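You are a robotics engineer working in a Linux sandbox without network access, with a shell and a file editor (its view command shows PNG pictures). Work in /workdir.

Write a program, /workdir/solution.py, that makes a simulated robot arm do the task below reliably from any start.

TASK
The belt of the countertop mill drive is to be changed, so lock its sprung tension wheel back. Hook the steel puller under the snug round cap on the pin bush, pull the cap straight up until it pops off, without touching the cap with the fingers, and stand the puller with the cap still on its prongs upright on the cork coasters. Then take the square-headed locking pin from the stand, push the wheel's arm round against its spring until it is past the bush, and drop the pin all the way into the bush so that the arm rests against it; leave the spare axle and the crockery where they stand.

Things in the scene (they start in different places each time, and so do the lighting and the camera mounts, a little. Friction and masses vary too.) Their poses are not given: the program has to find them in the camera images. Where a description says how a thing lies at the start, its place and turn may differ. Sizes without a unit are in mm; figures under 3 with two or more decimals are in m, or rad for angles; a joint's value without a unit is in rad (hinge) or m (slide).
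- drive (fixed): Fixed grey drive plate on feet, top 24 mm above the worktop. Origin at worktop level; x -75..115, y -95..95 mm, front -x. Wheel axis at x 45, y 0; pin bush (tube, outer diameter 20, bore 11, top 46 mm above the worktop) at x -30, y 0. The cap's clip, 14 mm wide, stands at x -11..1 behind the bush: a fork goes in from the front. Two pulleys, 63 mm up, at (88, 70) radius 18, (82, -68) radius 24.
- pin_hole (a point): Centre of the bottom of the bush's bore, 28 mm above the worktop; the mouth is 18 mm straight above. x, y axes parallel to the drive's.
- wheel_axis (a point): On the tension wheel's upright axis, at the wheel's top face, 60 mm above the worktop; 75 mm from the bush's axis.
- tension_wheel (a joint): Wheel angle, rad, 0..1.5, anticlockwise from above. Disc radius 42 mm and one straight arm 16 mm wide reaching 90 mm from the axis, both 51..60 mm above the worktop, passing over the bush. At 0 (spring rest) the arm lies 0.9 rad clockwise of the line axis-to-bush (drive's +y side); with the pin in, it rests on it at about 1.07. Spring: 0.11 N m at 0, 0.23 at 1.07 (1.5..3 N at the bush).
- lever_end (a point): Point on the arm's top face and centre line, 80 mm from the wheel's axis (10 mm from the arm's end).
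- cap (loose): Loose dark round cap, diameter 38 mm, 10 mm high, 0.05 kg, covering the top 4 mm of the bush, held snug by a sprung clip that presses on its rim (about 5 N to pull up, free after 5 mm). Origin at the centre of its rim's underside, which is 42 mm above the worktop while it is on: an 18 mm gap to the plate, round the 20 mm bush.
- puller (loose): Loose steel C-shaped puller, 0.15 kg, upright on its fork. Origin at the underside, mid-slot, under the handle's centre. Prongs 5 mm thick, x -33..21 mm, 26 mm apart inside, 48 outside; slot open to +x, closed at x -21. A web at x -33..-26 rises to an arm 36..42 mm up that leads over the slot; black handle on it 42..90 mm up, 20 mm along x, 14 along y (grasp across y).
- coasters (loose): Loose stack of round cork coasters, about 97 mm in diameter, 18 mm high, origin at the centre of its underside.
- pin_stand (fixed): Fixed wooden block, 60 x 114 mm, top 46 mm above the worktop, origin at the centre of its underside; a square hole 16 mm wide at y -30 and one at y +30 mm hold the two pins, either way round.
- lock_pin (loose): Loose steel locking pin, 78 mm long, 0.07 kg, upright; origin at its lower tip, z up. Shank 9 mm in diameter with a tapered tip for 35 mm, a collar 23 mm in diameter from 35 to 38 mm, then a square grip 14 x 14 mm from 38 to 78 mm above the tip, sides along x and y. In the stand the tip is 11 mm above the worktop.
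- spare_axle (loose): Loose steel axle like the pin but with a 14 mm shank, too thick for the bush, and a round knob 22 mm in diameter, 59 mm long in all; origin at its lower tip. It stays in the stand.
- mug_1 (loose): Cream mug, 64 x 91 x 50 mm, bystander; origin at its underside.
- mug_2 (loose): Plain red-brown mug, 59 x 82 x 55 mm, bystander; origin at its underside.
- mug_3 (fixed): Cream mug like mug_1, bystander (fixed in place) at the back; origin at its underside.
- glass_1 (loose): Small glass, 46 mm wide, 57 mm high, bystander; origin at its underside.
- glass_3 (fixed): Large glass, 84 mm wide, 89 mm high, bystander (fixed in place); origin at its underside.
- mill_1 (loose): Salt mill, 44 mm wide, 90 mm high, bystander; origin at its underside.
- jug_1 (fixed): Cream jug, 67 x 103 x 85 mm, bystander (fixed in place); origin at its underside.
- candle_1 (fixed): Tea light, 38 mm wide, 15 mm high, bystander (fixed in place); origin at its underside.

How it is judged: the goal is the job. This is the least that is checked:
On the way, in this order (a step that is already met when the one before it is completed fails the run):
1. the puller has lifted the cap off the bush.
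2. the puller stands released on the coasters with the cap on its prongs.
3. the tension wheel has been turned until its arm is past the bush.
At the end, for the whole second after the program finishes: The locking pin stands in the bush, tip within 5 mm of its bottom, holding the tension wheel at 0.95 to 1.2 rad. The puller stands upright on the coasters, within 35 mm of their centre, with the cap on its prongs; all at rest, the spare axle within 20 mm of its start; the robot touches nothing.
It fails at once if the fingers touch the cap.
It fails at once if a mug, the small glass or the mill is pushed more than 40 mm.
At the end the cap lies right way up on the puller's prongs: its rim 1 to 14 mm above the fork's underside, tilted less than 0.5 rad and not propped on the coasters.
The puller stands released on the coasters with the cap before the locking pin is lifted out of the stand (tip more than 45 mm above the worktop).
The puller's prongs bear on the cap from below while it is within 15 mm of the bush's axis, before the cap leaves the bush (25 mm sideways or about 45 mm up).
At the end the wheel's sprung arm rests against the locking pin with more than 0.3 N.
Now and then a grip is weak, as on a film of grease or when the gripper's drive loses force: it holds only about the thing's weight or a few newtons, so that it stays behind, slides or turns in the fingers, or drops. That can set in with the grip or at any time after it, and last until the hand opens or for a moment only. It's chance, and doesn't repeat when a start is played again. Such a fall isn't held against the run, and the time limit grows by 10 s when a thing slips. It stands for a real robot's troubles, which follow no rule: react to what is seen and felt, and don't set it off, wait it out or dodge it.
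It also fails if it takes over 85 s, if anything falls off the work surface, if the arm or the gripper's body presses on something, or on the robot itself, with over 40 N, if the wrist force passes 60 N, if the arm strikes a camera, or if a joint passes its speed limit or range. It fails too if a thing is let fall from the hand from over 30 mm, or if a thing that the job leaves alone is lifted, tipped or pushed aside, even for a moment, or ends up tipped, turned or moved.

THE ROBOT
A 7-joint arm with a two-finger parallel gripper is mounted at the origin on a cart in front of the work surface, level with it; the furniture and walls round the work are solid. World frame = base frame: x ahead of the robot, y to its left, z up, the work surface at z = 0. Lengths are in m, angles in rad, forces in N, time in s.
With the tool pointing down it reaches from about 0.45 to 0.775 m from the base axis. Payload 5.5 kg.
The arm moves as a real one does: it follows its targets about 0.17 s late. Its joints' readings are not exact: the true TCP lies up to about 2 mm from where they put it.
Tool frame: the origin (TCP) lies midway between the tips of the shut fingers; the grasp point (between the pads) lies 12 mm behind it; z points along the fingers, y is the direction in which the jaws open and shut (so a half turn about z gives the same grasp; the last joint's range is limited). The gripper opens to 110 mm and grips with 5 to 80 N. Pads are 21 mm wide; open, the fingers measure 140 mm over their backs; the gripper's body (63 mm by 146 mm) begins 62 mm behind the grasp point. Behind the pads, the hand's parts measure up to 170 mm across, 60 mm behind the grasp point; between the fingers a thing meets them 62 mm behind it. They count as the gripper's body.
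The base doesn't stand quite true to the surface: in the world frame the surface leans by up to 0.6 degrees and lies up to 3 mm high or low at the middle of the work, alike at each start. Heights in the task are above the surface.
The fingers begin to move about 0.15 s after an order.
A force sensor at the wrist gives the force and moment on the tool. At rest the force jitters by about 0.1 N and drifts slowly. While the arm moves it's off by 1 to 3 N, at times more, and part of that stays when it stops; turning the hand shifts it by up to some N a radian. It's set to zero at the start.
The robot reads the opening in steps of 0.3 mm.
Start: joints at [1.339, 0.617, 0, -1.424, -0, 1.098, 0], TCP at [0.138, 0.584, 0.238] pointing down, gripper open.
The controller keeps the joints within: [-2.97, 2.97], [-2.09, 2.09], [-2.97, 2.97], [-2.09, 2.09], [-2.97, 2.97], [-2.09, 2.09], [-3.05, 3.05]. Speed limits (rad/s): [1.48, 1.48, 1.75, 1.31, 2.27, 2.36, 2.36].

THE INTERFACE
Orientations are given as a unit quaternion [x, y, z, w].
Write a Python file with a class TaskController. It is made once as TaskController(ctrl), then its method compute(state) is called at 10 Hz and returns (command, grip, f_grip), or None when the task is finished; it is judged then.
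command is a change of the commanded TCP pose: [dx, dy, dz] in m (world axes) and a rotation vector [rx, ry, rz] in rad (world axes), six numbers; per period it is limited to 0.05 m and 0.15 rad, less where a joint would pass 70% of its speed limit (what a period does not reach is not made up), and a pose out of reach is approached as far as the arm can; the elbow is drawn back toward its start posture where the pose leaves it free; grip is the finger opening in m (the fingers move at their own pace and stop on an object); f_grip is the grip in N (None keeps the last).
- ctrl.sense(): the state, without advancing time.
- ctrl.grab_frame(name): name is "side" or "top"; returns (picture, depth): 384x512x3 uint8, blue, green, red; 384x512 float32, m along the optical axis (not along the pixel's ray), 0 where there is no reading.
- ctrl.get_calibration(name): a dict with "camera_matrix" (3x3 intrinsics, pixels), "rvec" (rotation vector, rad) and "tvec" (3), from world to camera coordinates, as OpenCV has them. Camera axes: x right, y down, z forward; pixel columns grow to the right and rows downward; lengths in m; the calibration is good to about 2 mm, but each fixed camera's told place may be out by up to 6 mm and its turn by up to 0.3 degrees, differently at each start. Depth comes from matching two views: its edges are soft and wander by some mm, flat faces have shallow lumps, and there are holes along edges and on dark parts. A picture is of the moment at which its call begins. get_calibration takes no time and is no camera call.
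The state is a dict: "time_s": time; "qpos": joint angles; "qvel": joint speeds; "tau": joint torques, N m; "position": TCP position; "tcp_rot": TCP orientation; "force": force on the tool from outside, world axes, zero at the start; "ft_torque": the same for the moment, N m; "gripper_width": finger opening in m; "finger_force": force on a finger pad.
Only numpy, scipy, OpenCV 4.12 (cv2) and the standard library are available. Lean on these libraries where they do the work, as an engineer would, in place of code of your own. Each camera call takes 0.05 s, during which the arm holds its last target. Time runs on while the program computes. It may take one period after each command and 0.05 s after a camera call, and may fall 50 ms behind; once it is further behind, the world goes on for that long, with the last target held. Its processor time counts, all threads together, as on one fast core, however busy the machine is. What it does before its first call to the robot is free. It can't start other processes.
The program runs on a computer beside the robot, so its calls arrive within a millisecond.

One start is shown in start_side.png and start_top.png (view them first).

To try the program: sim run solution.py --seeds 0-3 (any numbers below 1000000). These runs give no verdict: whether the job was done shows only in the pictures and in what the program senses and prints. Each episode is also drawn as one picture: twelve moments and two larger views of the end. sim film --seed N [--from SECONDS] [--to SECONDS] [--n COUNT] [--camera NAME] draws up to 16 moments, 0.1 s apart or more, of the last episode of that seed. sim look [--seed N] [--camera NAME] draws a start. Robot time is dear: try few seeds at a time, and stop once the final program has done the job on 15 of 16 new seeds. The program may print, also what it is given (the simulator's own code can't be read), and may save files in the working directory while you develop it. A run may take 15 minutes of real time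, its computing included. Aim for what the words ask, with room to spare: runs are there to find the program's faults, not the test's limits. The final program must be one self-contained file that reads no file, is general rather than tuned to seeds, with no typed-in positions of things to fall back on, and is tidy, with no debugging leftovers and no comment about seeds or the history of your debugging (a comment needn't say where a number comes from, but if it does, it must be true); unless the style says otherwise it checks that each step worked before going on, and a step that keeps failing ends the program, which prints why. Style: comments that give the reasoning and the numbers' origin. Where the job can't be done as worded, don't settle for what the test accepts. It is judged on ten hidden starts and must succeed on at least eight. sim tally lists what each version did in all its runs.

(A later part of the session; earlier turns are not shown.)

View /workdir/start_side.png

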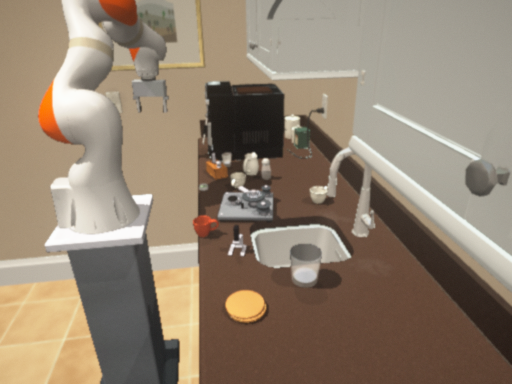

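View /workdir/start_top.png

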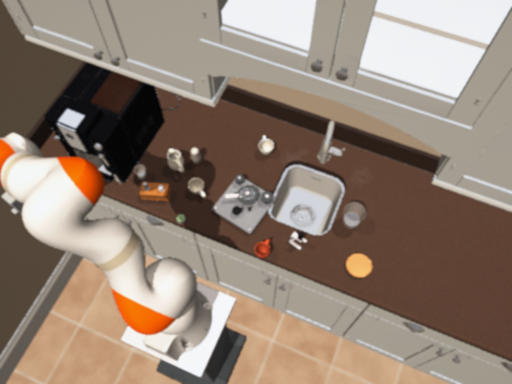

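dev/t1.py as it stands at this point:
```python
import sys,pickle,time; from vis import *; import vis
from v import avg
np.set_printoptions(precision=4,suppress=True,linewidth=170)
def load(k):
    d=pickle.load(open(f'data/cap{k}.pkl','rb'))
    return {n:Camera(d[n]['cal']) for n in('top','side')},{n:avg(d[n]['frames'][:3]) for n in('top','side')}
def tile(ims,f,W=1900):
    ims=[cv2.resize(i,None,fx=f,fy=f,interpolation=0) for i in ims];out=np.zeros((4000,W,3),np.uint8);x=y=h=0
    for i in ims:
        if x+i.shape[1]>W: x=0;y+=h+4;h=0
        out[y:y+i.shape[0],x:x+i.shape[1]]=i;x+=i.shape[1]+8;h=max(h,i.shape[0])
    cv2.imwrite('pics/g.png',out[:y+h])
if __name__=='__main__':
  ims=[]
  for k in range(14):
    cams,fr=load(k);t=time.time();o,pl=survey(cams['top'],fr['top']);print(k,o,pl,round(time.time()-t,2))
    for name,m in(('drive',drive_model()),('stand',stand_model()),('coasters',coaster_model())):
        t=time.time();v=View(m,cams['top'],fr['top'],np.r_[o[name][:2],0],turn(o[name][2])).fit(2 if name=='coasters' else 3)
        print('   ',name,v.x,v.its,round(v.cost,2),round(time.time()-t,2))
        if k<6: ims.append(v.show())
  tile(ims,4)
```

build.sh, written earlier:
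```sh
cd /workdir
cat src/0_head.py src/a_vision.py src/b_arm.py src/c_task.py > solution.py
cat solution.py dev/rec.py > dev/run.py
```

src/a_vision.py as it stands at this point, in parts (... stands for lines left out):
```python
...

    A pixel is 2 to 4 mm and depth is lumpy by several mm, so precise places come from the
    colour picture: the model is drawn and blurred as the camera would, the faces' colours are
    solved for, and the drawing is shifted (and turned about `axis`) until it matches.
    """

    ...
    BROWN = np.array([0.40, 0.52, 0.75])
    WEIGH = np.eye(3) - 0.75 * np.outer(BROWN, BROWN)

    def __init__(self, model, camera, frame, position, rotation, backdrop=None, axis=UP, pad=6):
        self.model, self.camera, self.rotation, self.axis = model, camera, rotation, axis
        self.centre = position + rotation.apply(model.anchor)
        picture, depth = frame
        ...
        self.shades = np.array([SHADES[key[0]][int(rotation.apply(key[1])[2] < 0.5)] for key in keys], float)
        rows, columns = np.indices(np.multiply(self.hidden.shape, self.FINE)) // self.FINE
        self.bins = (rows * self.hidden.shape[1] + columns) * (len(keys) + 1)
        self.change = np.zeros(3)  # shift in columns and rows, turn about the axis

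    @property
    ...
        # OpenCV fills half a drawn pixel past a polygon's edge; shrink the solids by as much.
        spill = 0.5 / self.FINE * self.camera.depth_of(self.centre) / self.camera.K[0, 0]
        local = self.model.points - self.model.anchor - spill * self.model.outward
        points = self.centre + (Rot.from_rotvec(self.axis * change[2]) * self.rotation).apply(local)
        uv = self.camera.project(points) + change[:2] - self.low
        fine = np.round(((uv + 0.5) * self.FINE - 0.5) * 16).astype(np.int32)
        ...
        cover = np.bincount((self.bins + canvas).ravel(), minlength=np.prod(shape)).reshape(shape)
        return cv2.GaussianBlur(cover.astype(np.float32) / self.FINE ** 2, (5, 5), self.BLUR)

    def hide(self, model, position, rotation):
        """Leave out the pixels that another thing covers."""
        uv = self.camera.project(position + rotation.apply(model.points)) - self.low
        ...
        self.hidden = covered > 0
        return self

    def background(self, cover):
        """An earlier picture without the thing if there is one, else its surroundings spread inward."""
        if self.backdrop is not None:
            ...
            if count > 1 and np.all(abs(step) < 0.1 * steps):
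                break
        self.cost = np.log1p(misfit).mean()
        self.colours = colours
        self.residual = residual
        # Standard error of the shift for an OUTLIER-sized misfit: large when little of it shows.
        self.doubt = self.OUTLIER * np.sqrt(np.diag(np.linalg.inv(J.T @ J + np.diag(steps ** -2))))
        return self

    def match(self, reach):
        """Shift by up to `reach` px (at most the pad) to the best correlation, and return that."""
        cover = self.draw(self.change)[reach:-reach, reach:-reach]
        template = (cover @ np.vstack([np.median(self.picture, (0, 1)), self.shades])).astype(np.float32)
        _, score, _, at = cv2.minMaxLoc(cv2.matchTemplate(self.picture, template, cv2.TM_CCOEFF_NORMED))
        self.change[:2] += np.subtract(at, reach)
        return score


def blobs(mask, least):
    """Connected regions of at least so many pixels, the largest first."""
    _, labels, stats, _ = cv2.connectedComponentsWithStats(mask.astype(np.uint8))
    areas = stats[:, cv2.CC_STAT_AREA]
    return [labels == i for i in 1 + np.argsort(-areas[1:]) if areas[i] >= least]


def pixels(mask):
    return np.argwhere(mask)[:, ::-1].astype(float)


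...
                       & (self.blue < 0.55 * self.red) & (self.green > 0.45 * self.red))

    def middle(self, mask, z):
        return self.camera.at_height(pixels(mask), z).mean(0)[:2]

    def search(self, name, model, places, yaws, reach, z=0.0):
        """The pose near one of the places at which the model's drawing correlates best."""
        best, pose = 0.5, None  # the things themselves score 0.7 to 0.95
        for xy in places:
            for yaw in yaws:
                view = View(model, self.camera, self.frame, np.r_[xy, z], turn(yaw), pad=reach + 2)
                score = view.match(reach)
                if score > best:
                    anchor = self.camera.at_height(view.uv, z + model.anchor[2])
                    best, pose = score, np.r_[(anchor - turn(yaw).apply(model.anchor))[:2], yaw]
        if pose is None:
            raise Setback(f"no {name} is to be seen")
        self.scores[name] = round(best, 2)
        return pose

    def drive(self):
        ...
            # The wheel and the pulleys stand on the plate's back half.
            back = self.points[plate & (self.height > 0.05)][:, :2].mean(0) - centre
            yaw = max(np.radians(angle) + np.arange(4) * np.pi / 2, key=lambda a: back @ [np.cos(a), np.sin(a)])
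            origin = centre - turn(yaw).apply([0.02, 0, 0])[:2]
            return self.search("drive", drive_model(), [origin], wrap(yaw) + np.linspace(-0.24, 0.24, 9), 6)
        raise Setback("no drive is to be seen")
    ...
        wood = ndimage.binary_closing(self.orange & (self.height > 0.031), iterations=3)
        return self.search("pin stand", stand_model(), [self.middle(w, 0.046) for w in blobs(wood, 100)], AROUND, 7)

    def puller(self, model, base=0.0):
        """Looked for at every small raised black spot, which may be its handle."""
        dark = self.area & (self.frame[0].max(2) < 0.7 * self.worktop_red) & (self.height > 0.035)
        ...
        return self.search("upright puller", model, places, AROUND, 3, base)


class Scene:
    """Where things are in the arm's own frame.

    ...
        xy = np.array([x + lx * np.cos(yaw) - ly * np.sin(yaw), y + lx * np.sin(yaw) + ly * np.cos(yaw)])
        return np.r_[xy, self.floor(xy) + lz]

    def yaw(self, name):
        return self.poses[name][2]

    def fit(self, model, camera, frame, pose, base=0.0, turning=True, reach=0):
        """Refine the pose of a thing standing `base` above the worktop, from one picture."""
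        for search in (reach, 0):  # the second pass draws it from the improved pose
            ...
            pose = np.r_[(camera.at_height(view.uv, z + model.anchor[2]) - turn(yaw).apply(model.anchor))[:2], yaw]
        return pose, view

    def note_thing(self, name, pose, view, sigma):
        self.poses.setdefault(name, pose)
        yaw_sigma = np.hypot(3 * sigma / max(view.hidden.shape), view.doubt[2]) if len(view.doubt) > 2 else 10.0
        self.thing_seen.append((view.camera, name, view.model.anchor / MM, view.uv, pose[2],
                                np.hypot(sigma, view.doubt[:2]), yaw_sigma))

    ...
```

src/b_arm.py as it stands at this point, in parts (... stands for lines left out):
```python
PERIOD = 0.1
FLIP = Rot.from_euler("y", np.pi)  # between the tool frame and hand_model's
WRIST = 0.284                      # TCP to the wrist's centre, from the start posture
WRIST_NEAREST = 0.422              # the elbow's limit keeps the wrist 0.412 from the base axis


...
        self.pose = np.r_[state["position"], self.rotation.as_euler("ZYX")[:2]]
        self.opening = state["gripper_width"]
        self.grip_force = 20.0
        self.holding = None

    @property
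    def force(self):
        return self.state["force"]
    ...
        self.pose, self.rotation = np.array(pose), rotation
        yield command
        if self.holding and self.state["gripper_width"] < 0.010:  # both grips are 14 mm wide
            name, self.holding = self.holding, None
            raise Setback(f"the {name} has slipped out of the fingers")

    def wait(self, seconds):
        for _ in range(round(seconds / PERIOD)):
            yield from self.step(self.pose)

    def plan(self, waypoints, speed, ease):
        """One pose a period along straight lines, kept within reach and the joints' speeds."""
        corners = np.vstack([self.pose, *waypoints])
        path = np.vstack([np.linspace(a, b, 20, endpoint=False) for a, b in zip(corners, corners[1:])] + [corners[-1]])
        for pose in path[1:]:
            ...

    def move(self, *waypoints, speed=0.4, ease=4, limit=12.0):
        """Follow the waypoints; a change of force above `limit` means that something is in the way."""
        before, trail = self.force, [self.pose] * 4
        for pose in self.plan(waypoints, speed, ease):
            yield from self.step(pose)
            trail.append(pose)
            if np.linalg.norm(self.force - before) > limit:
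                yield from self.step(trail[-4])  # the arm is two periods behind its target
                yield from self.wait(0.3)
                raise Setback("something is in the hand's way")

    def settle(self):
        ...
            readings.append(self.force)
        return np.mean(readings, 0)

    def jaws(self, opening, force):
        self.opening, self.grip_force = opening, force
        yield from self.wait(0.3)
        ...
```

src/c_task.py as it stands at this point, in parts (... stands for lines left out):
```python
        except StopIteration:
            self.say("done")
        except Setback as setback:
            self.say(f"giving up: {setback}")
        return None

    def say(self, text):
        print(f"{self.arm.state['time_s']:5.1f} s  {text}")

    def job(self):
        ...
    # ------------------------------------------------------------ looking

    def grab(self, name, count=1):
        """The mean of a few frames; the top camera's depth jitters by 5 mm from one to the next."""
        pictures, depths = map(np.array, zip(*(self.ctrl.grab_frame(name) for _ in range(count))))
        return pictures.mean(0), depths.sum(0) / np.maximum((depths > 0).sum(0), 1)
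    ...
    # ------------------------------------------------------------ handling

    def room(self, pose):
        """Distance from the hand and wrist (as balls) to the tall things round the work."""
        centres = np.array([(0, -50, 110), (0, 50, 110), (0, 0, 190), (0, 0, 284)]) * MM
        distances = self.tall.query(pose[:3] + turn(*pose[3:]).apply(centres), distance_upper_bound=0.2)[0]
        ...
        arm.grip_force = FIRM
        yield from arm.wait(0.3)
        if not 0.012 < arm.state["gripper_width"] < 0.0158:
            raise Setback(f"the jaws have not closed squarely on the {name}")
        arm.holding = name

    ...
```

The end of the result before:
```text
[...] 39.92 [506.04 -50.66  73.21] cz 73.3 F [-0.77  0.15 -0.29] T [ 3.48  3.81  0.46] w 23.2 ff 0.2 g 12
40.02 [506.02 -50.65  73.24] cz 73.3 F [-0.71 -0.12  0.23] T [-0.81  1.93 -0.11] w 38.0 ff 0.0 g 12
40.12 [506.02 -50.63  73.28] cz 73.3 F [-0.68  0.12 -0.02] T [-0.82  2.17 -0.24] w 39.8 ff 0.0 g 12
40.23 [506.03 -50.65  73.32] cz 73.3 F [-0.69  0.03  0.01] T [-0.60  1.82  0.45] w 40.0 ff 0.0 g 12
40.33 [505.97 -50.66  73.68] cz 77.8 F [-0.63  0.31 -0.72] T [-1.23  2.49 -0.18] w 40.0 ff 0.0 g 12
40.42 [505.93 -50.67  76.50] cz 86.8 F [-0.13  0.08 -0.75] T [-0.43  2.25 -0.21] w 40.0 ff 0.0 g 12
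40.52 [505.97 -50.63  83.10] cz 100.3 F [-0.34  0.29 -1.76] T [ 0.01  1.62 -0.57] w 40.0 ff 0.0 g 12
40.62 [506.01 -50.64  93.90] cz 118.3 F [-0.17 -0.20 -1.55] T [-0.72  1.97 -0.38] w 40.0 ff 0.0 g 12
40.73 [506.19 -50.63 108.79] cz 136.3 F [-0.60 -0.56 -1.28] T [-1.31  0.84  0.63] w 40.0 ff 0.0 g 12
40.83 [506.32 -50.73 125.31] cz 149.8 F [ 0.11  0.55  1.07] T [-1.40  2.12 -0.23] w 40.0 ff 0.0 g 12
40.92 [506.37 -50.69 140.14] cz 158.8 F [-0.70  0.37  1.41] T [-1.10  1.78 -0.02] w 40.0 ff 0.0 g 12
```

```bash
cd /workdir; cat > dev/vw.py <<'E'
from t1 import *
ims=[]
for a in sys.argv[2:]:
    d=pickle.load(open(f'data/r{a}.pkl','rb'));V=d['views'][int(sys.argv[1]):]
    ims+=[v[0] for v in V];print([(v[1].round(2).tolist(),round(float(v[2]),2)) for v in V]);print(d['res'].round(1))
tile(ims,4)
E
python3 dev/vw.py 18 26431 27443
```

View /workdir/pics/g.png

```text
[([0.25, -0.05, 0.0], 0.23), ([0.25, -0.12, 0.0], 0.15), ([0.44, -0.03, 0.0], 0.21), ([0.42, -0.04, 0.0], 0.23), ([-1.23, 0.07, 0.0], 0.21), ([-1.25, 0.21, 0.0], 0.15), ([0.08, -0.28, 0.0], 0.14), ([-0.49, 0.21, 0.13], 1.43), ([0.65, 0.07, -0.01], 0.58), ([0.1, 0.32, 0.0], 0.19), ([-0.67, 0.28, -0.04], 0.66), ([0.09, 0.0, 0.0], 0.23), ([0.49, 4.78, 0.03], 0.71), ([-0.35, -0.11, -0.01], 0.05), ([0.26, -0.01, 0.0], 0.2)]
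[-0.  -1.4  0.1  1.  -0.8 -0.  -0.6  0.   0.7 -0.9  0.   0.2 -0.6  1.1  1.   0.5  0.2  0.4  0.4 -0.5 -0.1 -0.4 -0.1  0.1 -0.1  0.3 -0.9  0.1  0.7 -0.2 -1.3 -0.1  0.
 -1.   0.   0.1  0.4 -0.1 -0.3  0.3 -0.2 -0.4  0.2 -0.4  0.3 -0.   0.   0.3 -0.6  0.1  0.7  0.8  0.4  0.3  0.4  0.3 -0.2 -0.6  0. ]
[([0.72, -0.27, 0.0], 0.13), ([0.91, -0.08, 0.0], 0.08), ([0.96, 0.09, 0.0], 0.07), ([0.88, 0.16, 0.0], 0.08), ([-0.67, 0.38, 0.0], 0.17), ([-0.36, 0.45, 0.0], 0.06), ([-0.01, 0.12, 0.0], 0.09), ([0.61, 1.47, 0.12], 1.03), ([0.09, -0.39, 0.01], 0.35), ([0.06, 0.45, 0.0], 0.31), ([-0.2, -0.5, -0.03], 0.35), ([-0.19, -0.21, 0.0], 0.13)]
[ 0.7  0.3  0.7  0.1 -0.1 -0.1  0.1 -0.8  1.4 -0.3  0.   0.4 -0.7  0.9  0.8  0.6  1.2 -0.4  0.5 -0.8  0.  -0.4 -0.2  1.2 -0.3 -0.9 -0.6  0.1 -0.2 -0.3 -1.7  0.2  0.2
  0.1  0.5  0.3 -0.2 -0.2  0.8 -0.5  0.4 -0.7  0.2  0.1  0.   0.4 -0.9 -0.5 -0.1  0.4 -0.8  1.   1.6  1.2 -0.1 -0.5  0. ]
```

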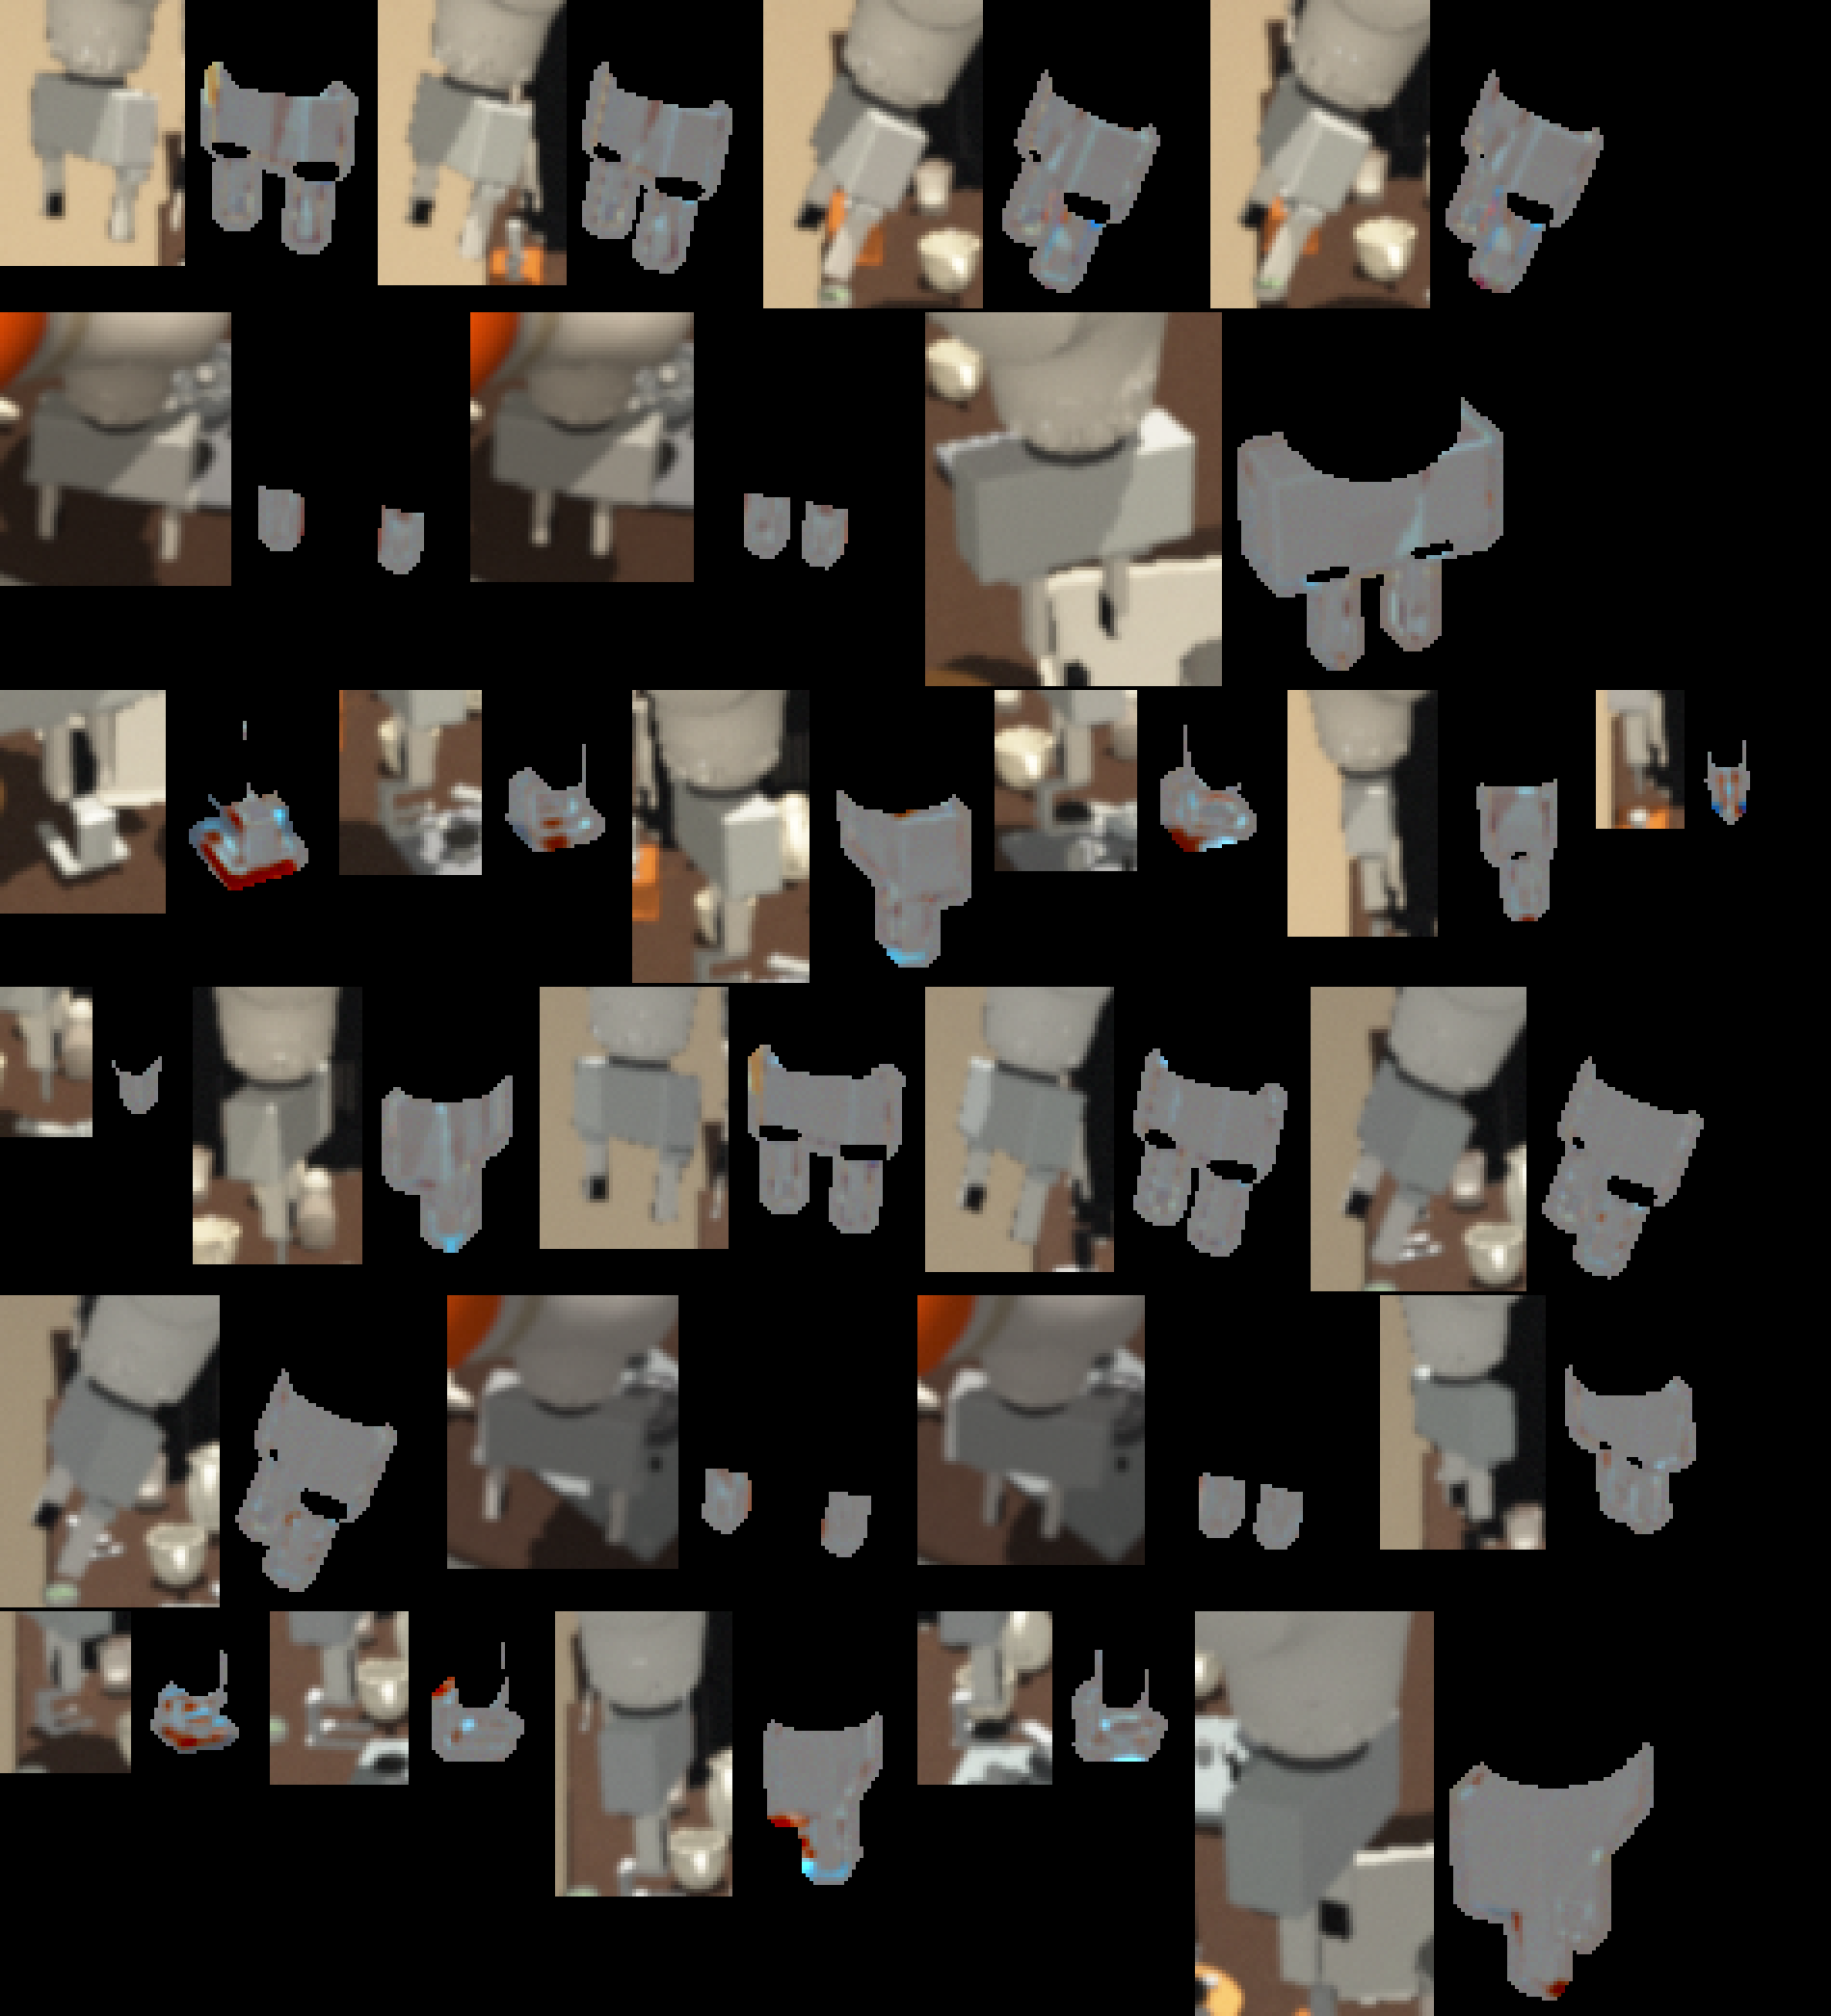

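```bash
cd /workdir; python3 - <<'E'
s=open('src/a_vision.py').read()
a=s.index("    def hide(self");b=s.index("    def background(self")
s=s[:a]+s[b:]
s=s.replace("backdrop=None, axis=UP, pad=6):\n        self.model, self.camera, self.rotation, self.axis = model, camera, rotation, axis","backdrop=None, pad=6):\n        self.model, self.camera, self.rotation = model, camera, rotation")
s=s.replace("(Rot.from_rotvec(self.axis * change[2]) * self.rotation)","(turn(change[2]) * self.rotation)")
s=s.replace("is shifted (and turned about `axis`) until","is shifted and turned until").replace("turn about the axis","turn about the vertical")
a=s.index("    def match(self");b=s.index("def blobs")
s=s[:a]+'''    def match(self, reach):
        """Shift by up to `reach` px (at most the pad) to the best correlation, and return that.

        With a backdrop, what is matched is the change from it.
        """
        inner = np.s_[reach:-reach, reach:-reach]
        cover = self.draw(self.change)[inner]
        if self.backdrop is None:
            seen, behind = self.picture, np.median(self.picture, (0, 1))
        else:
            seen, behind = self.picture - self.backdrop, self.backdrop[inner]
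        template = (cover[..., 1:] @ self.shades - (1 - cover[..., :1]) * behind).astype(np.float32)
        _, score, _, at = cv2.minMaxLoc(cv2.matchTemplate(seen, template, cv2.TM_CCOEFF_NORMED))
        self.change[:2] += np.subtract(at, reach)
        return score


'''+s[b:]
s=s.replace("def search(self, name, model, places, yaws, reach, z=0.0):","def search(self, name, model, places, yaws, reach, backdrop=None):")
s=s.replace('''        for xy in places:
            for yaw in yaws:
                view = View(model, self.camera, self.frame, np.r_[xy, z], turn(yaw), pad=reach + 2)''','''        for place in places:
            for yaw in yaws:
                view = View(model, self.camera, self.frame, place, turn(yaw), backdrop, pad=reach + 2)''')
s=s.replace("anchor = self.camera.at_height(view.uv, z + model.anchor[2])\n                    best, pose = score, np.r_[(anchor - turn(yaw).apply(model.anchor))[:2], yaw]\n        if pose is None",
"anchor = self.camera.at_height(view.uv, place[2] + model.anchor[2])\n                    best, found = score, (anchor - turn(yaw).apply(model.anchor), yaw)\n        if found is None").replace("best, pose = 0.5, None","best, found = 0.5, None").replace("round(best, 2)\n        return pose","round(best, 2)\n        return found")
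s=s.replace('"""The pose near one of the places at which','"""The origin near one of the places, and the heading, at which')
s=s.replace("        return self.camera.at_height(pixels(mask), z).mean(0)[:2]",'''        """The point of the worktop under the middle of a region that is at height z."""
        return self.camera.at_height(pixels(mask), z).mean(0) * [1, 1, 0]

    def height_at(self, point):
        """The height that the camera measures where it would see this point."""
        return ndimage.map_coordinates(self.height, self.camera.project(point)[..., ::-1].reshape(-1, 2).T, order=1).mean()

    def brightness_at(self, point):
        u, v = np.round(self.camera.project(point)).astype(int)
        return self.frame[0][v - 2:v + 3, u - 2:u + 3].mean()''')
s=s.replace("origin = centre - turn(yaw).apply([0.02, 0, 0])[:2]","origin = np.r_[centre, 0] - turn(yaw).apply([0.02, 0, 0])")
a=s.index("    def puller(self");b=s.index("class Scene:")
s=s[:a]+'''    def puller(self, model, support, backdrop=None):
        """Looked for at every small raised black spot, which may be its handle.

        `support` gives the height of what it would stand on at a place.
        """
        dark = self.area & (self.frame[0].max(2) < 0.7 * self.worktop_red) & (self.height > 0.035)
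        if backdrop is not None:
            dark &= backdrop.max(2) > 0.7 * self.worktop_red
        places = []
        for spot in blobs(dark, 3):
            if spot.sum() < 150:
                base = support(self.middle(spot, 0.08))
                places.append(self.middle(spot, base + 0.072) + base * UP)
        return self.search("upright puller", model, places, AROUND, 3 if backdrop is None else 5, backdrop)


'''+s[b:]
a=s.index("    def fit(self, model, camera");b=s.index("    def note_thing")
s=s[:a]+s[b:]
s=s.replace("def blobs(",'''def refine(model, camera, frame, origin, yaw, turning=True, reach=0, backdrop=None):
    """A thing's origin (at the same height) and heading from one picture, and the fitted view."""
    for search in (reach, 0):  # the second pass draws it from the improved pose
        view = View(model, camera, frame, origin, turn(yaw), backdrop, pad=5 + search)
        if search:
            view.match(search)
        view.fit(turning)
        yaw += view.change[2]
        origin = camera.at_height(view.uv, origin[2] + model.anchor[2]) - turn(yaw).apply(model.anchor)
    return origin, yaw, view


def blobs(''')
s=s.replace("def note_thing(self, name, pose, view, sigma):\n        self.poses.setdefault(name, pose)","def note_thing(self, name, origin, yaw, view, sigma):\n        self.poses.setdefault(name, np.r_[origin[:2], yaw])").replace("view.uv, pose[2],","view.uv, yaw,")
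s=s.replace("    def yaw(self, name):",'''    def local(self, name, point):
        """The inverse of `point`."""
        return turn(-self.yaw(name)).apply(point - self.point(name, (0, 0, 0))) / MM

    def yaw(self, name):''')
s=s.replace("        self.colours = colours\n","        self.colours = dict(zip(self.layer, colours))\n")
open('src/a_vision.py','w').write(s)

s=open('src/b_arm.py').read()
s=s.replace('''            name, self.holding = self.holding, None
            raise Setback(f"the {name} has slipped out of the fingers")
''','''            name, self.holding = self.holding, None
            yield from self.halt()
            raise Setback(f"the {name} has slipped out of the fingers")
        if self.holding and self.state["finger_force"] < 0.5 * min(self.grip_force, GENTLE):
            self.slack = True

    def halt(self):
        """Stop where the hand is now, not at the target that runs ahead of it."""
        yield from self.step(np.r_[self.state["position"], self.pose[3:]])
''')
s=s.replace("        self.holding = None\n\n    @property","        self.holding = None  # name of the thing in the fingers\n        self.slack = False   # the pads have lost their force since it was gripped\n\n    @property")
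s=s.replace('''        before, trail = self.force, [self.pose] * 4
''','''        before = self.force
''').replace('''            trail.append(pose)
''','').replace('''                yield from self.step(trail[-4])  # the arm is two periods behind its target
                yield from self.wait(0.3)
''','''                yield from self.halt()
''')
s=s.replace("    def jaws(self",'''    def feel_down(self, slow_from, lowest, speed=0.04):
        """Go down until the held thing is stopped from below; returns the height of that, or None.

        The arm is stiff (about 50 N/mm), so the expected contact is met at 5 mm/s, and the grip
        must be light enough to give way at an earlier one. The hand yields to forces from the side.
        """
        before = yield from self.steady_force()
        while self.pose[2] > lowest:
            push = self.force - before
            if push[2] > 3:
                height = self.state["position"][2]
                yield from self.halt()
                return height
            aside = np.linalg.norm(push[:2]) + 1e-9
            give = push[:2] / aside * np.clip(0.1 * (aside - 1), 0, 0.3) * MM
            drop = np.clip(self.pose[2] - slow_from, 0.005 * PERIOD, speed * PERIOD)
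            yield from self.step(self.pose + np.r_[give, -drop, 0, 0])
        return None

    def jaws(self''')
s=s.replace("WRIST_NEAREST = 0.422","GENTLE, MEDIUM, FIRM = 12.0, 20.0, 50.0\nWRIST_NEAREST = 0.422")
open('src/b_arm.py','w').write(s)
E
cat > src/c_task.py <<'E'


# ---------------------------------------------------------------- the job

BUSH = np.array([-30.0, 0.0, 0.0])   # mm, in the drive's frame
AXIS = np.array([45.0, 0.0, 0.0])
PIN_IN_STAND = (0, 30, 11)
CLEAR = 0.110          # the tallest things on the worktop are 90 mm high
CLEAR_PARKED = 0.130   # the puller on the coasters is 108 mm high
OPEN = 0.040           # 13 mm either side of the 14 mm grips
FORK_BACK, FORK_LEVEL = -43, 30.5
TRIES = 4


class TaskController:
    def __init__(self, ctrl):
        self.ctrl = ctrl
        self.arm = Arm(ctrl.sense())
        self.top, self.side = Camera(ctrl.get_calibration("top")), Camera(ctrl.get_calibration("side"))
        self.scene = Scene((self.top, self.side))
        self.puller = None     # origin and heading, once it has left the place that the scene knows
        self.cap_on_bush = True
        self.pin_place = "stand", PIN_IN_STAND
        self.last_quarter = None
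        self.program = self.job()

    def compute(self, state):
        self.arm.state = state
        try:
            return next(self.program), self.arm.opening, self.arm.grip_force
        except StopIteration:
            self.say("done")
        except Setback as setback:
            self.say(f"giving up: {setback}")
        return None

    def say(self, text):
        print(f"{self.arm.state['time_s']:5.1f} s  {text}")

    def job(self):
        self.look_around()
        yield from self.calibrate()
        yield from self.persist(self.remove_cap, self.recover_puller)
        yield from self.persist(self.lock_wheel, self.recover_pin)

    def persist(self, work, recover):
        for _ in range(TRIES - 1):
            try:
                return (yield from work())
            except Setback as setback:
                self.say(f"trying again: {setback}")
            yield from recover()
        yield from work()

    # ------------------------------------------------------------ looking

    def grab(self, name, count=1):
        """The mean of a few frames; the top camera's depth jitters by 5 mm from one to the next."""
        pictures, depths = map(np.array, zip(*(self.ctrl.grab_frame(name) for _ in range(count))))
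        return pictures.mean(0), depths.sum(0) / np.maximum((depths > 0).sum(0), 1)

    def look_around(self):
        scene = self.scene
        top, side = self.grab("top", 3), self.grab("side")
        self.first_side = side[0]
        self.first = survey = Survey(self.top, top)
        things = (("drive", drive_model(), survey.drive(), 0.08),
                  ("stand", stand_model(), survey.stand(), 0.15),
                  ("puller", puller_model(), survey.puller(puller_model(), lambda place: 0.0), 0.2),
                  ("coasters", coasters_model(), survey.coasters(), 0.4))
        for name, model, (origin, yaw), sigma in things:
            turns = (0, np.pi) if name == "stand" else (0,)
            fits = [refine(model, self.top, top, origin, yaw + t, name != "coasters") for t in turns]
            scene.note_thing(name, *min(fits, key=lambda fit: fit[2].cost), sigma)
        for name, model, _, sigma in things:
            try:
                fit = refine(model, self.side, side, scene.point(name, (0, 0, 0)), scene.yaw(name),
                             name != "coasters", reach=6 if name == "drive" else 3)
            except Setback:
                continue
            scene.note_thing(name, *fit, 1.5 * sigma)
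            if name == "drive":
                scene.adjust()
        scene.adjust()
        points = self.side.cloud(side[1])
        smooth = ndimage.maximum_filter(side[1], 3) - ndimage.minimum_filter(side[1], 3) < 0.04
        self.tall = cKDTree(points[smooth & (side[1] > 0) & (points[..., 0] > 0.33) & (points[..., 2] > CLEAR)][::2])

    def snapshot(self, name):
        state = self.ctrl.sense()
        return self.grab(name), state["position"], Rot.from_quat(state["tcp_rot"]) * FLIP, state["gripper_width"]

    def sight_hand(self):
        frame, position, rotation, opening = self.snapshot("side")
        view = View(hand_model(opening), self.side, frame, position, rotation, self.first_side).fit(turning=False)
        self.scene.note_hand(view, 0.2)

    def calibrate(self):
        arm = self.arm
        arm.opening = 0.10
        inside = np.array([0.21, 0.42, 0.22, 1.1, 0])
        show = np.array([0.35, -0.03, 0.14, 0.2, 0.5])
        next_sighting = 0.25
        for pose in arm.plan([inside, show], 0.4, 4):
            yield from arm.step(pose)
            if arm.state["position"][1] < next_sighting:
                next_sighting -= 0.12
                self.sight_hand()
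        yield from arm.wait(0.3)
        self.sight_hand()
        self.scene.adjust()
        wide = self.snapshot("top")
        yield from arm.jaws(OPEN, GENTLE)
        narrow = self.snapshot("top")
        for (frame, position, rotation, opening), other in ((wide, narrow), (narrow, wide)):
            view = View(hand_model(opening, True), self.top, frame, position, rotation, other[0][0])
            self.scene.note_hand(view.fit(turning=False), 0.1)
        self.scene.adjust()

    def look_again(self, spot, swing=0.8):
        """Swing the empty hand to the left of a spot, out of the top camera's way, and look."""
        angle = min(bearing(spot) + swing, 1.3)
        aside = np.array([0.44 * np.cos(angle), 0.44 * np.sin(angle), 0.17, angle, 0])
        yield from self.travel(aside, 0.17)
        yield from self.arm.wait(0.2)
        return Survey(self.top, self.grab("top", 3))

    def support(self, place):
        """The height of the flat thing at a place: the drive's plate, the coasters or the worktop."""
        x, y, _ = self.scene.local("drive", place)
        if -75 < x < 115 and abs(y) < 95:
            return self.scene.floor(place) + 0.024
        if np.hypot(*self.scene.local("coasters", place)[:2]) < 48:
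            return self.scene.floor(place) + 0.018
        return self.scene.floor(place)

    # ------------------------------------------------------------ handling

    def room(self, pose):
        """Distance from the hand and wrist (as balls) to the tall things round the work."""
        centres = np.array([(0, -50, 110), (0, 50, 110), (0, 0, 190), (0, 0, 284)]) * MM
        distances = self.tall.query(pose[:3] + turn(*pose[3:]).apply(centres), distance_upper_bound=0.2)[0]
        return np.min(distances - [0.035, 0.035, 0.055, 0.075])

    def tilt_for(self, point):
        return np.arcsin(max(0, WRIST_NEAREST + 0.004 - np.hypot(*point[:2])) / (WRIST - 0.012) / 0.9)

    def plan_grasp(self, height, tilt):
        self.offset = np.array([0.012 * np.sin(tilt), 0, 0.012 * np.cos(tilt) - height])
        self.tilt = tilt

    def pose_for(self, origin, yaw):
        return np.r_[origin - turn(yaw).apply(self.offset), yaw, self.tilt]

    def travel(self, goal, height, **pace):
        arm = self.arm
        start, end = arm.pose.copy(), goal.copy()
        start[2], end[2] = max(height, start[2]), max(height, end[2])
        yield from arm.move(start, end, goal, **pace)

    def carry(self, goal, height, speed=0.35):
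        self.arm.grip_force = FIRM
        yield from self.travel(goal, height - self.offset[2], speed=speed, ease=6)

    def grasp(self, name, aim):
        arm = self.arm
        arm.opening = OPEN
        if np.linalg.norm(aim()[:2] - arm.pose[:2]) > 0.003 or abs(aim()[3] - arm.pose[3]) > 0.1:
            yield from self.travel(raised(aim(), 0.06), CLEAR_PARKED + 0.01)
            yield from arm.settle()
            self.sight_hand()
            self.scene.adjust()
            yield from arm.move(raised(aim(), 0.055), ease=1)
        yield from arm.move(aim(), speed=0.1, ease=3, limit=6)
        yield from arm.settle()
        yield from arm.jaws(0, GENTLE)
        arm.grip_force = FIRM
        yield from arm.wait(0.2)
        if not 0.012 < arm.state["gripper_width"] < 0.0155:
            raise Setback(f"the jaws have not closed squarely on the {name}")
        arm.holding, arm.slack = name, False
        yield from arm.wait(0.1)

    def let_go(self):
        self.arm.holding = None
        yield from self.arm.jaws(OPEN, GENTLE)

    def set_down(self, pose):
        """Lower the held thing from above `pose` until it stands, and let go."""
        self.arm.grip_force = GENTLE
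        yield from self.arm.wait(0.2)
        height = yield from self.arm.feel_down(pose[2] + 0.003, pose[2] - 0.011)
        if height is None:
            raise Setback("nothing was felt under the puller")
        self.say(f"down {(height - pose[2]) / MM:.1f}")
        yield from self.let_go()

    # ------------------------------------------------------------ the cap

    def remove_cap(self):
        yield from self.take_puller()
        if self.cap_on_bush:
            yield from self.hook_cap()
            yield from self.pull_cap()
        yield from self.park_puller()

    def puller_pose(self):
        return self.puller or (self.scene.point("puller", (0, 0, 0)), self.scene.yaw("puller"))

    def take_puller(self):
        def aim():
            origin, yaw = self.puller_pose()
            return self.pose_for(origin, bearing(origin) + np.clip(wrap(yaw - bearing(origin)), -3.1, 3.1))

        self.plan_grasp(0.060, self.tilt_for(self.scene.point("drive", BUSH + [FORK_BACK, 0, 0])))
        for _ in range(TRIES):
            yield from self.grasp("puller", aim)
            if not self.arm.slack:
                self.home = self.arm.pose
                return
            self.say("the grip is slack; gripping again")
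            yield from self.let_go()
        raise Setback("the gripper has no force")

    def fork_at(self, x, z, y=0):
        return self.pose_for(self.scene.point("drive", BUSH + [x, y, z]), self.scene.yaw("drive"))

    def fork_place(self):
        """Where the held puller should be now, in mm from the foot of the bush's axis."""
        pose = self.arm.pose
        return self.scene.local("drive", pose[:3] + turn(pose[3]).apply(self.offset)) - BUSH

    def hook_cap(self):
        arm = self.arm
        x, y, _ = self.fork_place()
        if np.hypot(x, y) < -FORK_BACK:
            arm.grip_force = GENTLE
            yield from arm.move(raised(arm.pose, 0.005), self.fork_at(min(x, 0), FORK_LEVEL), speed=0.03, ease=2, limit=4)
        else:
            yield from self.carry(self.fork_at(FORK_BACK, 95), CLEAR)
            arm.grip_force = GENTLE
            yield from arm.settle()
            yield from arm.move(self.fork_at(FORK_BACK, FORK_LEVEL), speed=0.06, ease=3, limit=4)
            yield from arm.wait(0.2)
        yield from arm.move(self.fork_at(0, FORK_LEVEL), speed=0.04, ease=2, limit=4)
        arm.grip_force = FIRM
        yield from arm.wait(0.3)
        if arm.slack:
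            raise Setback("the grip has gone slack")

    def pull_cap(self):
        arm = self.arm
        before = yield from arm.steady_force()
        peak = 0
        for pose in arm.plan([self.fork_at(0, 50)], 0.012, 1):
            yield from arm.step(pose)
            if before[2] - arm.force[2] > 2 and peak < 2:
                self.say(f"contact {(arm.state['position'][2] - self.fork_at(0, 37)[2]) / MM:.1f}")
            peak = max(peak, before[2] - arm.force[2])
            if peak > 20:
                yield from arm.halt()
                raise Setback("the fork is caught")
        load = before[2] - (yield from arm.steady_force(1))[2]
        if load > 1.8:
            raise Setback("the cap is still holding the puller back")
        yield from arm.move(self.fork_at(0, 95), speed=0.08, ease=3)
        self.say(f"cap pulled with {peak:.1f} N; {load:.1f}")

    def park_puller(self):
        arm, scene = self.arm, self.scene
        centre = scene.point("coasters", (0, 0, 18))
        options = [self.pose_for(centre + turn(yaw).apply([0.005, 0, 0]), yaw) for yaw in np.arange(-1.6, 1.7, 0.2)]
        pose = max(options, key=lambda p: min(self.room(p), 0.03) - 0.003 * abs(p[3] - arm.pose[3])
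                   + min(0, np.hypot(*wrist_xy(p)) - WRIST_NEAREST))
        self.home = pose
        yield from self.carry(raised(pose, 0.045), CLEAR, speed=0.25)
        yield from self.set_down(pose)
        survey = yield from self.look_again(centre, 0.6)
        model = puller_model(with_cap=True)
        origin, yaw = survey.search("puller on the coasters", model, [centre], AROUND, 7, self.first.frame[0])
        origin, yaw, view = refine(model, self.top, survey.frame, origin, yaw, backdrop=self.first.frame[0])
        cap = view.colours["black", tuple(UP), 1].mean()
        off_centre = np.linalg.norm(origin - centre)
        self.say(f"parked {survey.scores} off {off_centre / MM:.1f} yaw {wrap(yaw - pose[3]):.2f} cap {cap:.0f} {self.first.brightness_at(scene.point('drive', BUSH + [0, 0, 52])):.0f} {survey.brightness_at(scene.point('drive', BUSH + [0, 0, 52])):.0f}")
        if off_centre > 0.025:
            raise Setback("the puller is not near the coasters' centre")
        if cap > 70:
            raise Setback("the cap is not on the prongs")

    def recover_puller(self):
        arm, scene = self.arm, self.scene
        try:
            if arm.holding:
                x, y, z = self.fork_place()
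                if np.hypot(x, y) < 12 and z < 55:
                    yield from self.set_down(self.fork_at(x, 24, y))
                else:
                    if np.hypot(x, y) < 50 and z < 55:
                        yield from arm.move(self.fork_at(FORK_BACK - 5, z, y), speed=0.05)
                    yield from self.carry(raised(self.home, 0.045), CLEAR, speed=0.25)
                    yield from self.set_down(self.home)
        except Setback as setback:
            self.say(f"while putting the puller down: {setback}")
        yield from self.let_go()
        survey = yield from self.look_again(arm.pose)
        backdrop = self.backdrop_without_puller()
        origin, yaw = survey.puller(puller_model(), self.support, backdrop)
        origin, yaw, _ = refine(puller_model(), self.top, survey.frame, origin, yaw, backdrop=backdrop)
        self.puller = origin, yaw
        cap = scene.point("drive", BUSH + [0, 0, 52])
        self.cap_on_bush = (np.hypot(*(origin - cap)[:2]) < 0.035
                            or survey.brightness_at(cap) < self.first.brightness_at(cap) + 15)
        self.say(f"refound {survey.scores} {origin.round(4)} {yaw:.2f} {self.cap_on_bush}")

    def backdrop_without_puller(self):
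        """The first top picture, with the puller painted out."""
        picture = self.first.frame[0]
        points = self.scene.point("puller", (0, 0, 0)) + turn(self.scene.yaw("puller")).apply(puller_model().points)
        mask = cv2.fillConvexPoly(np.zeros(picture.shape[:2], np.uint8),
                                  cv2.convexHull(np.round(self.top.project(points)).astype(np.int32)), 1)
        return cv2.inpaint(picture.astype(np.uint8), cv2.dilate(mask, np.ones((5, 5))), 3, cv2.INPAINT_TELEA).astype(float)

    # ------------------------------------------------------------ the pin

    def lock_wheel(self):
        yield from self.take_pin()
        yield from self.push_arm()
        yield from self.seat_pin()

    def take_pin(self):
        scene = self.scene
        self.plan_grasp(0.056, self.tilt_for(scene.point("drive", BUSH)))

        def aim(quarter):
            return self.pose_for(scene.point("stand", PIN_IN_STAND), wrap(self.pin_yaw + quarter * np.pi / 2))

        if self.last_quarter is None:
            self.pin_yaw = scene.yaw("stand")
        across = [q for q in range(4) if self.last_quarter is not None and (q - self.last_quarter) % 2]
        quarter = max(range(4), key=lambda q: min(self.room(aim(q)), 0.015) - 0.001 * abs(aim(q)[3]) + 0.004 * (q in across))
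        self.last_quarter = quarter
        for _ in range(TRIES):
            yield from self.grasp("pin", lambda: aim(quarter))
            if not self.arm.slack:
                self.home = self.arm.pose
                return
            self.say("the grip is slack; gripping again")
            yield from self.let_go()
        raise Setback("the gripper has no force")

    def pin_at(self, angle, z):
        tip = self.scene.point("drive", AXIS + [-75 * np.cos(angle), 75 * np.sin(angle), z])
        return self.pose_for(tip, self.scene.yaw("drive") - 0.6 * angle)

    def push_arm(self):
        arm = self.arm
        yield from self.carry(self.pin_at(1.25, 85), CLEAR_PARKED)
        arm.grip_force = MEDIUM
        yield from arm.settle()
        if arm.slack:
            raise Setback("the grip has gone slack")
        yield from arm.move(self.pin_at(1.25, 51), speed=0.06, ease=2, limit=4)
        yield from arm.wait(0.2)
        free = yield from arm.steady_force(1)
        arc = [self.pin_at(angle, 51) for angle in np.linspace(1.2, -0.04, 12)]
        yield from arm.move(*arc, self.pin_at(0, 51), speed=0.06, ease=3, limit=7)
        yield from arm.wait(0.3)
        spring = turn(-self.scene.yaw("drive")).apply((yield from arm.steady_force(1)) - free)
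        self.say(f"spring {spring.round(1)}")
        if spring[1] < 1:
            raise Setback("the wheel's arm is not pressing on the pin")

    def find_hole(self, seated, above, miss, shifts, speed):
        """Lower the pin toward `seated`, at each of the shifts in turn, until it goes in."""
        arm = self.arm
        for shift in shifts:
            start = raised(seated, above) + np.r_[turn(seated[3]).apply([*shift, 0]) * MM, 0, 0]
            if np.any(shift):
                start[2] = max(above + seated[2], arm.pose[2] + 0.004)
                yield from arm.move(np.r_[arm.pose[:2], start[2:]], start, speed=0.03, ease=1, limit=60)
                yield from arm.wait(0.2)
            height = yield from arm.feel_down(seated[2] + 0.002, seated[2] - 0.011, speed)
            if height is None:
                raise Setback("the pin has met nothing")
            self.say(f"depth {(height - seated[2]) / MM:.1f} lateral {turn(-seated[3]).apply((arm.pose - seated)[:3] / MM).round(1)}")
            if height - seated[2] < miss:
                return
        raise Setback("the pin does not go into the hole")

    def seat_pin(self):
        scene = self.scene
        shifts = [(0, 0), (4, 0), (-4, 0), (2, -3.5), (-2, -3.5), (2, 3.5), (-2, 3.5)]
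        yield from self.find_hole(self.pin_at(0, 28), 0.023, 0.009, shifts, 0.009)
        yield from self.let_go()
        survey = yield from self.look_again(scene.point("drive", BUSH), 0.6)
        heights = [survey.height_at(np.array([scene.point("drive", AXIS + [-r * np.cos(a), r * np.sin(a), 60]) for r in (60, 70, 80)]))
                   for a in (0.9, -0.2)]
        self.say(f"arm heights {np.round(heights, 3)} pin {survey.height_at(scene.point('drive', BUSH + [0, 0, 100])):.3f}")
        if heights[1] < heights[0] + 0.01:
            raise Setback("the wheel's arm has sprung back")

    def recover_pin(self):
        arm, scene = self.arm, self.scene
        try:
            if arm.holding:
                x, y, z = scene.local("drive", arm.pose[:3] + turn(arm.pose[3]).apply(self.offset)) - AXIS
                if abs(np.hypot(x, y) - 75) < 10 and z < 62:
                    yield from arm.move(raised(arm.pose, max(0, 51 - z) * MM), speed=0.04, limit=30)
                    yield from arm.move(*[self.pin_at(a, 51) for a in np.linspace(np.arctan2(y, -x), 1.25, 10)], speed=0.08)
                yield from self.carry(raised(self.home, 0.07), CLEAR_PARKED, speed=0.25)
                arm.grip_force = GENTLE
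                yield from arm.settle()
                yield from self.find_hole(self.home, 0.04, 0.031, [(0, 0), (9, 0), (-9, 0), (18, 0), (-18, 0)], 0.03)
        except Setback as setback:
            self.say(f"while putting the pin back: {setback}")
        yield from self.let_go()
        survey = yield from self.look_again(max(arm.pose[:3], scene.point("stand", (0, 0, 0)), key=bearing))
        head = survey.height_at(scene.point("stand", (0, 30, 80)))
        self.say(f"head {head:.3f}")
        if head < 0.06:
            raise Setback("the pin is not in the stand")
E
sh dev/build.sh; sim run dev/run.py --seeds 0,2,3,4 2>&1 | cut -c1-260
```

```text
seed 0: ran (40.32 s, 0.52 s of it while the program computed)
  peaks (forces smoothed over 0.04 s; joint_speed as a share of its limit): {'wrist_N': 11.3, 'joint_speed': 0.63}
  printed:
     14.8 s  contact 4.1
     16.3 s  cap pulled with 5.3 N; 0.9
     20.3 s  down 5.0
     22.6 s  parked {'puller on the coasters': 0.9} off 6.9 yaw 0.02 cap 44 39 171
     33.4 s  spring [0.5 3.9 0.3]
     36.7 s  depth -0.3 lateral [ 0.   0.2 -0.3]
     38.9 s  arm heights [0.025 0.055] pin 0.084
     38.9 s  done
    id 27443 plane [-4.1  5.4  1.4] res 0.64 max 1.6 {'drive': [0.492, -0.036, -0.293], 'stand': [0.484, -0.514, -0.607], 'puller': [0.393, 0.285, 0.447], 'coasters': [0.411, -0.39, 0.0]}
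seed 2: ran (42.46 s, 0.56 s of it while the program computed)
  peaks (forces smoothed over 0.04 s; joint_speed as a share of its limit): {'wrist_N': 17.04, 'joint_speed': 0.55}
  printed:
     16.4 s  contact 0.8
     18.2 s  cap pulled with 5.1 N; 0.9
     23.2 s  down -0.1
     25.8 s  parked {'puller on the coasters': 0.56} off 6.9 yaw 0.03 cap 52 34 160
     35.3 s  spring [0.2 3.5 0.3]
     38.8 s  depth -1.2 lateral [ 0.1  0.2 -1.2]
     41.0 s  arm heights [0.021 0.055] pin 0.096
     41.0 s  done
    id 26464 plane [-3.8  2.1  1.3] res 0.68 max 2.3 {'drive': [0.474, -0.034, -0.244], 'stand': [0.449, 0.18, -3.126], 'puller': [0.403, -0.348, -2.454], 'coasters': [0.419, -0.471, 0.0]}
seed 3: ran (41.18 s, 0.58 s of it while the program computed)
  peaks (forces smoothed over 0.04 s; joint_speed as a share of its limit): {'wrist_N': 14.87, 'joint_speed': 0.56}
  printed:
     13.8 s  contact -1.5
     15.8 s  cap pulled with 5.4 N; 0.5
     21.3 s  down -4.6
     23.6 s  parked {'puller on the coasters': 0.92} off 6.9 yaw 0.02 cap 65 42 68
     34.8 s  spring [0.6 3.3 0. ]
     37.5 s  depth 2.9 lateral [-0.   0.2  2.9]
     39.7 s  arm heights [0.025 0.053] pin 0.072
     39.7 s  done
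    id 27884 plane [-2.8  1.   0.1] res 0.56 max 1.7 {'drive': [0.491, 0.074, 0.047], 'stand': [0.408, -0.453, -2.707], 'puller': [0.426, 0.228, -0.013], 'coasters': [0.43, -0.269, 0.0]}
seed 4: ran (43.62 s, 0.62 s of it while the program computed)
  peaks (forces smoothed over 0.04 s; joint_speed as a share of its limit): {'wrist_N': 25.4, 'joint_speed': 0.61}
  printed:
     15.2 s  contact 0.7
     17.0 s  cap pulled with 6.3 N; 0.5
     21.3 s  down 1.0
     23.9 s  parked {'puller on the coasters': 0.93} off 3.7 yaw 0.03 cap 19 38 191
     36.8 s  spring [0.  3.1 0.5]
     40.0 s  depth 0.1 lateral [-0.   0.2  0.1]
     42.2 s  arm heights [0.027 0.048] pin 0.078
     42.2 s  done
    id 27357 plane [-1.7  5.4  0.4] res 0.5 max 1.6 {'drive': [0.508, -0.022, -0.254], 'stand': [0.423, -0.507, -0.124], 'puller': [0.381, -0.398, -0.126], 'coasters': [0.378, 0.301, 0.0]}
seed 0 drawn, picture: /workdir/pics/film_24_0.png
seed 2 drawn, picture: /workdir/pics/film_24_2.png
seed 3 drawn, picture: /workdir/pics/film_24_3.png
seed 4 drawn, picture: /workdir/pics/film_24_4.png
4 run
```

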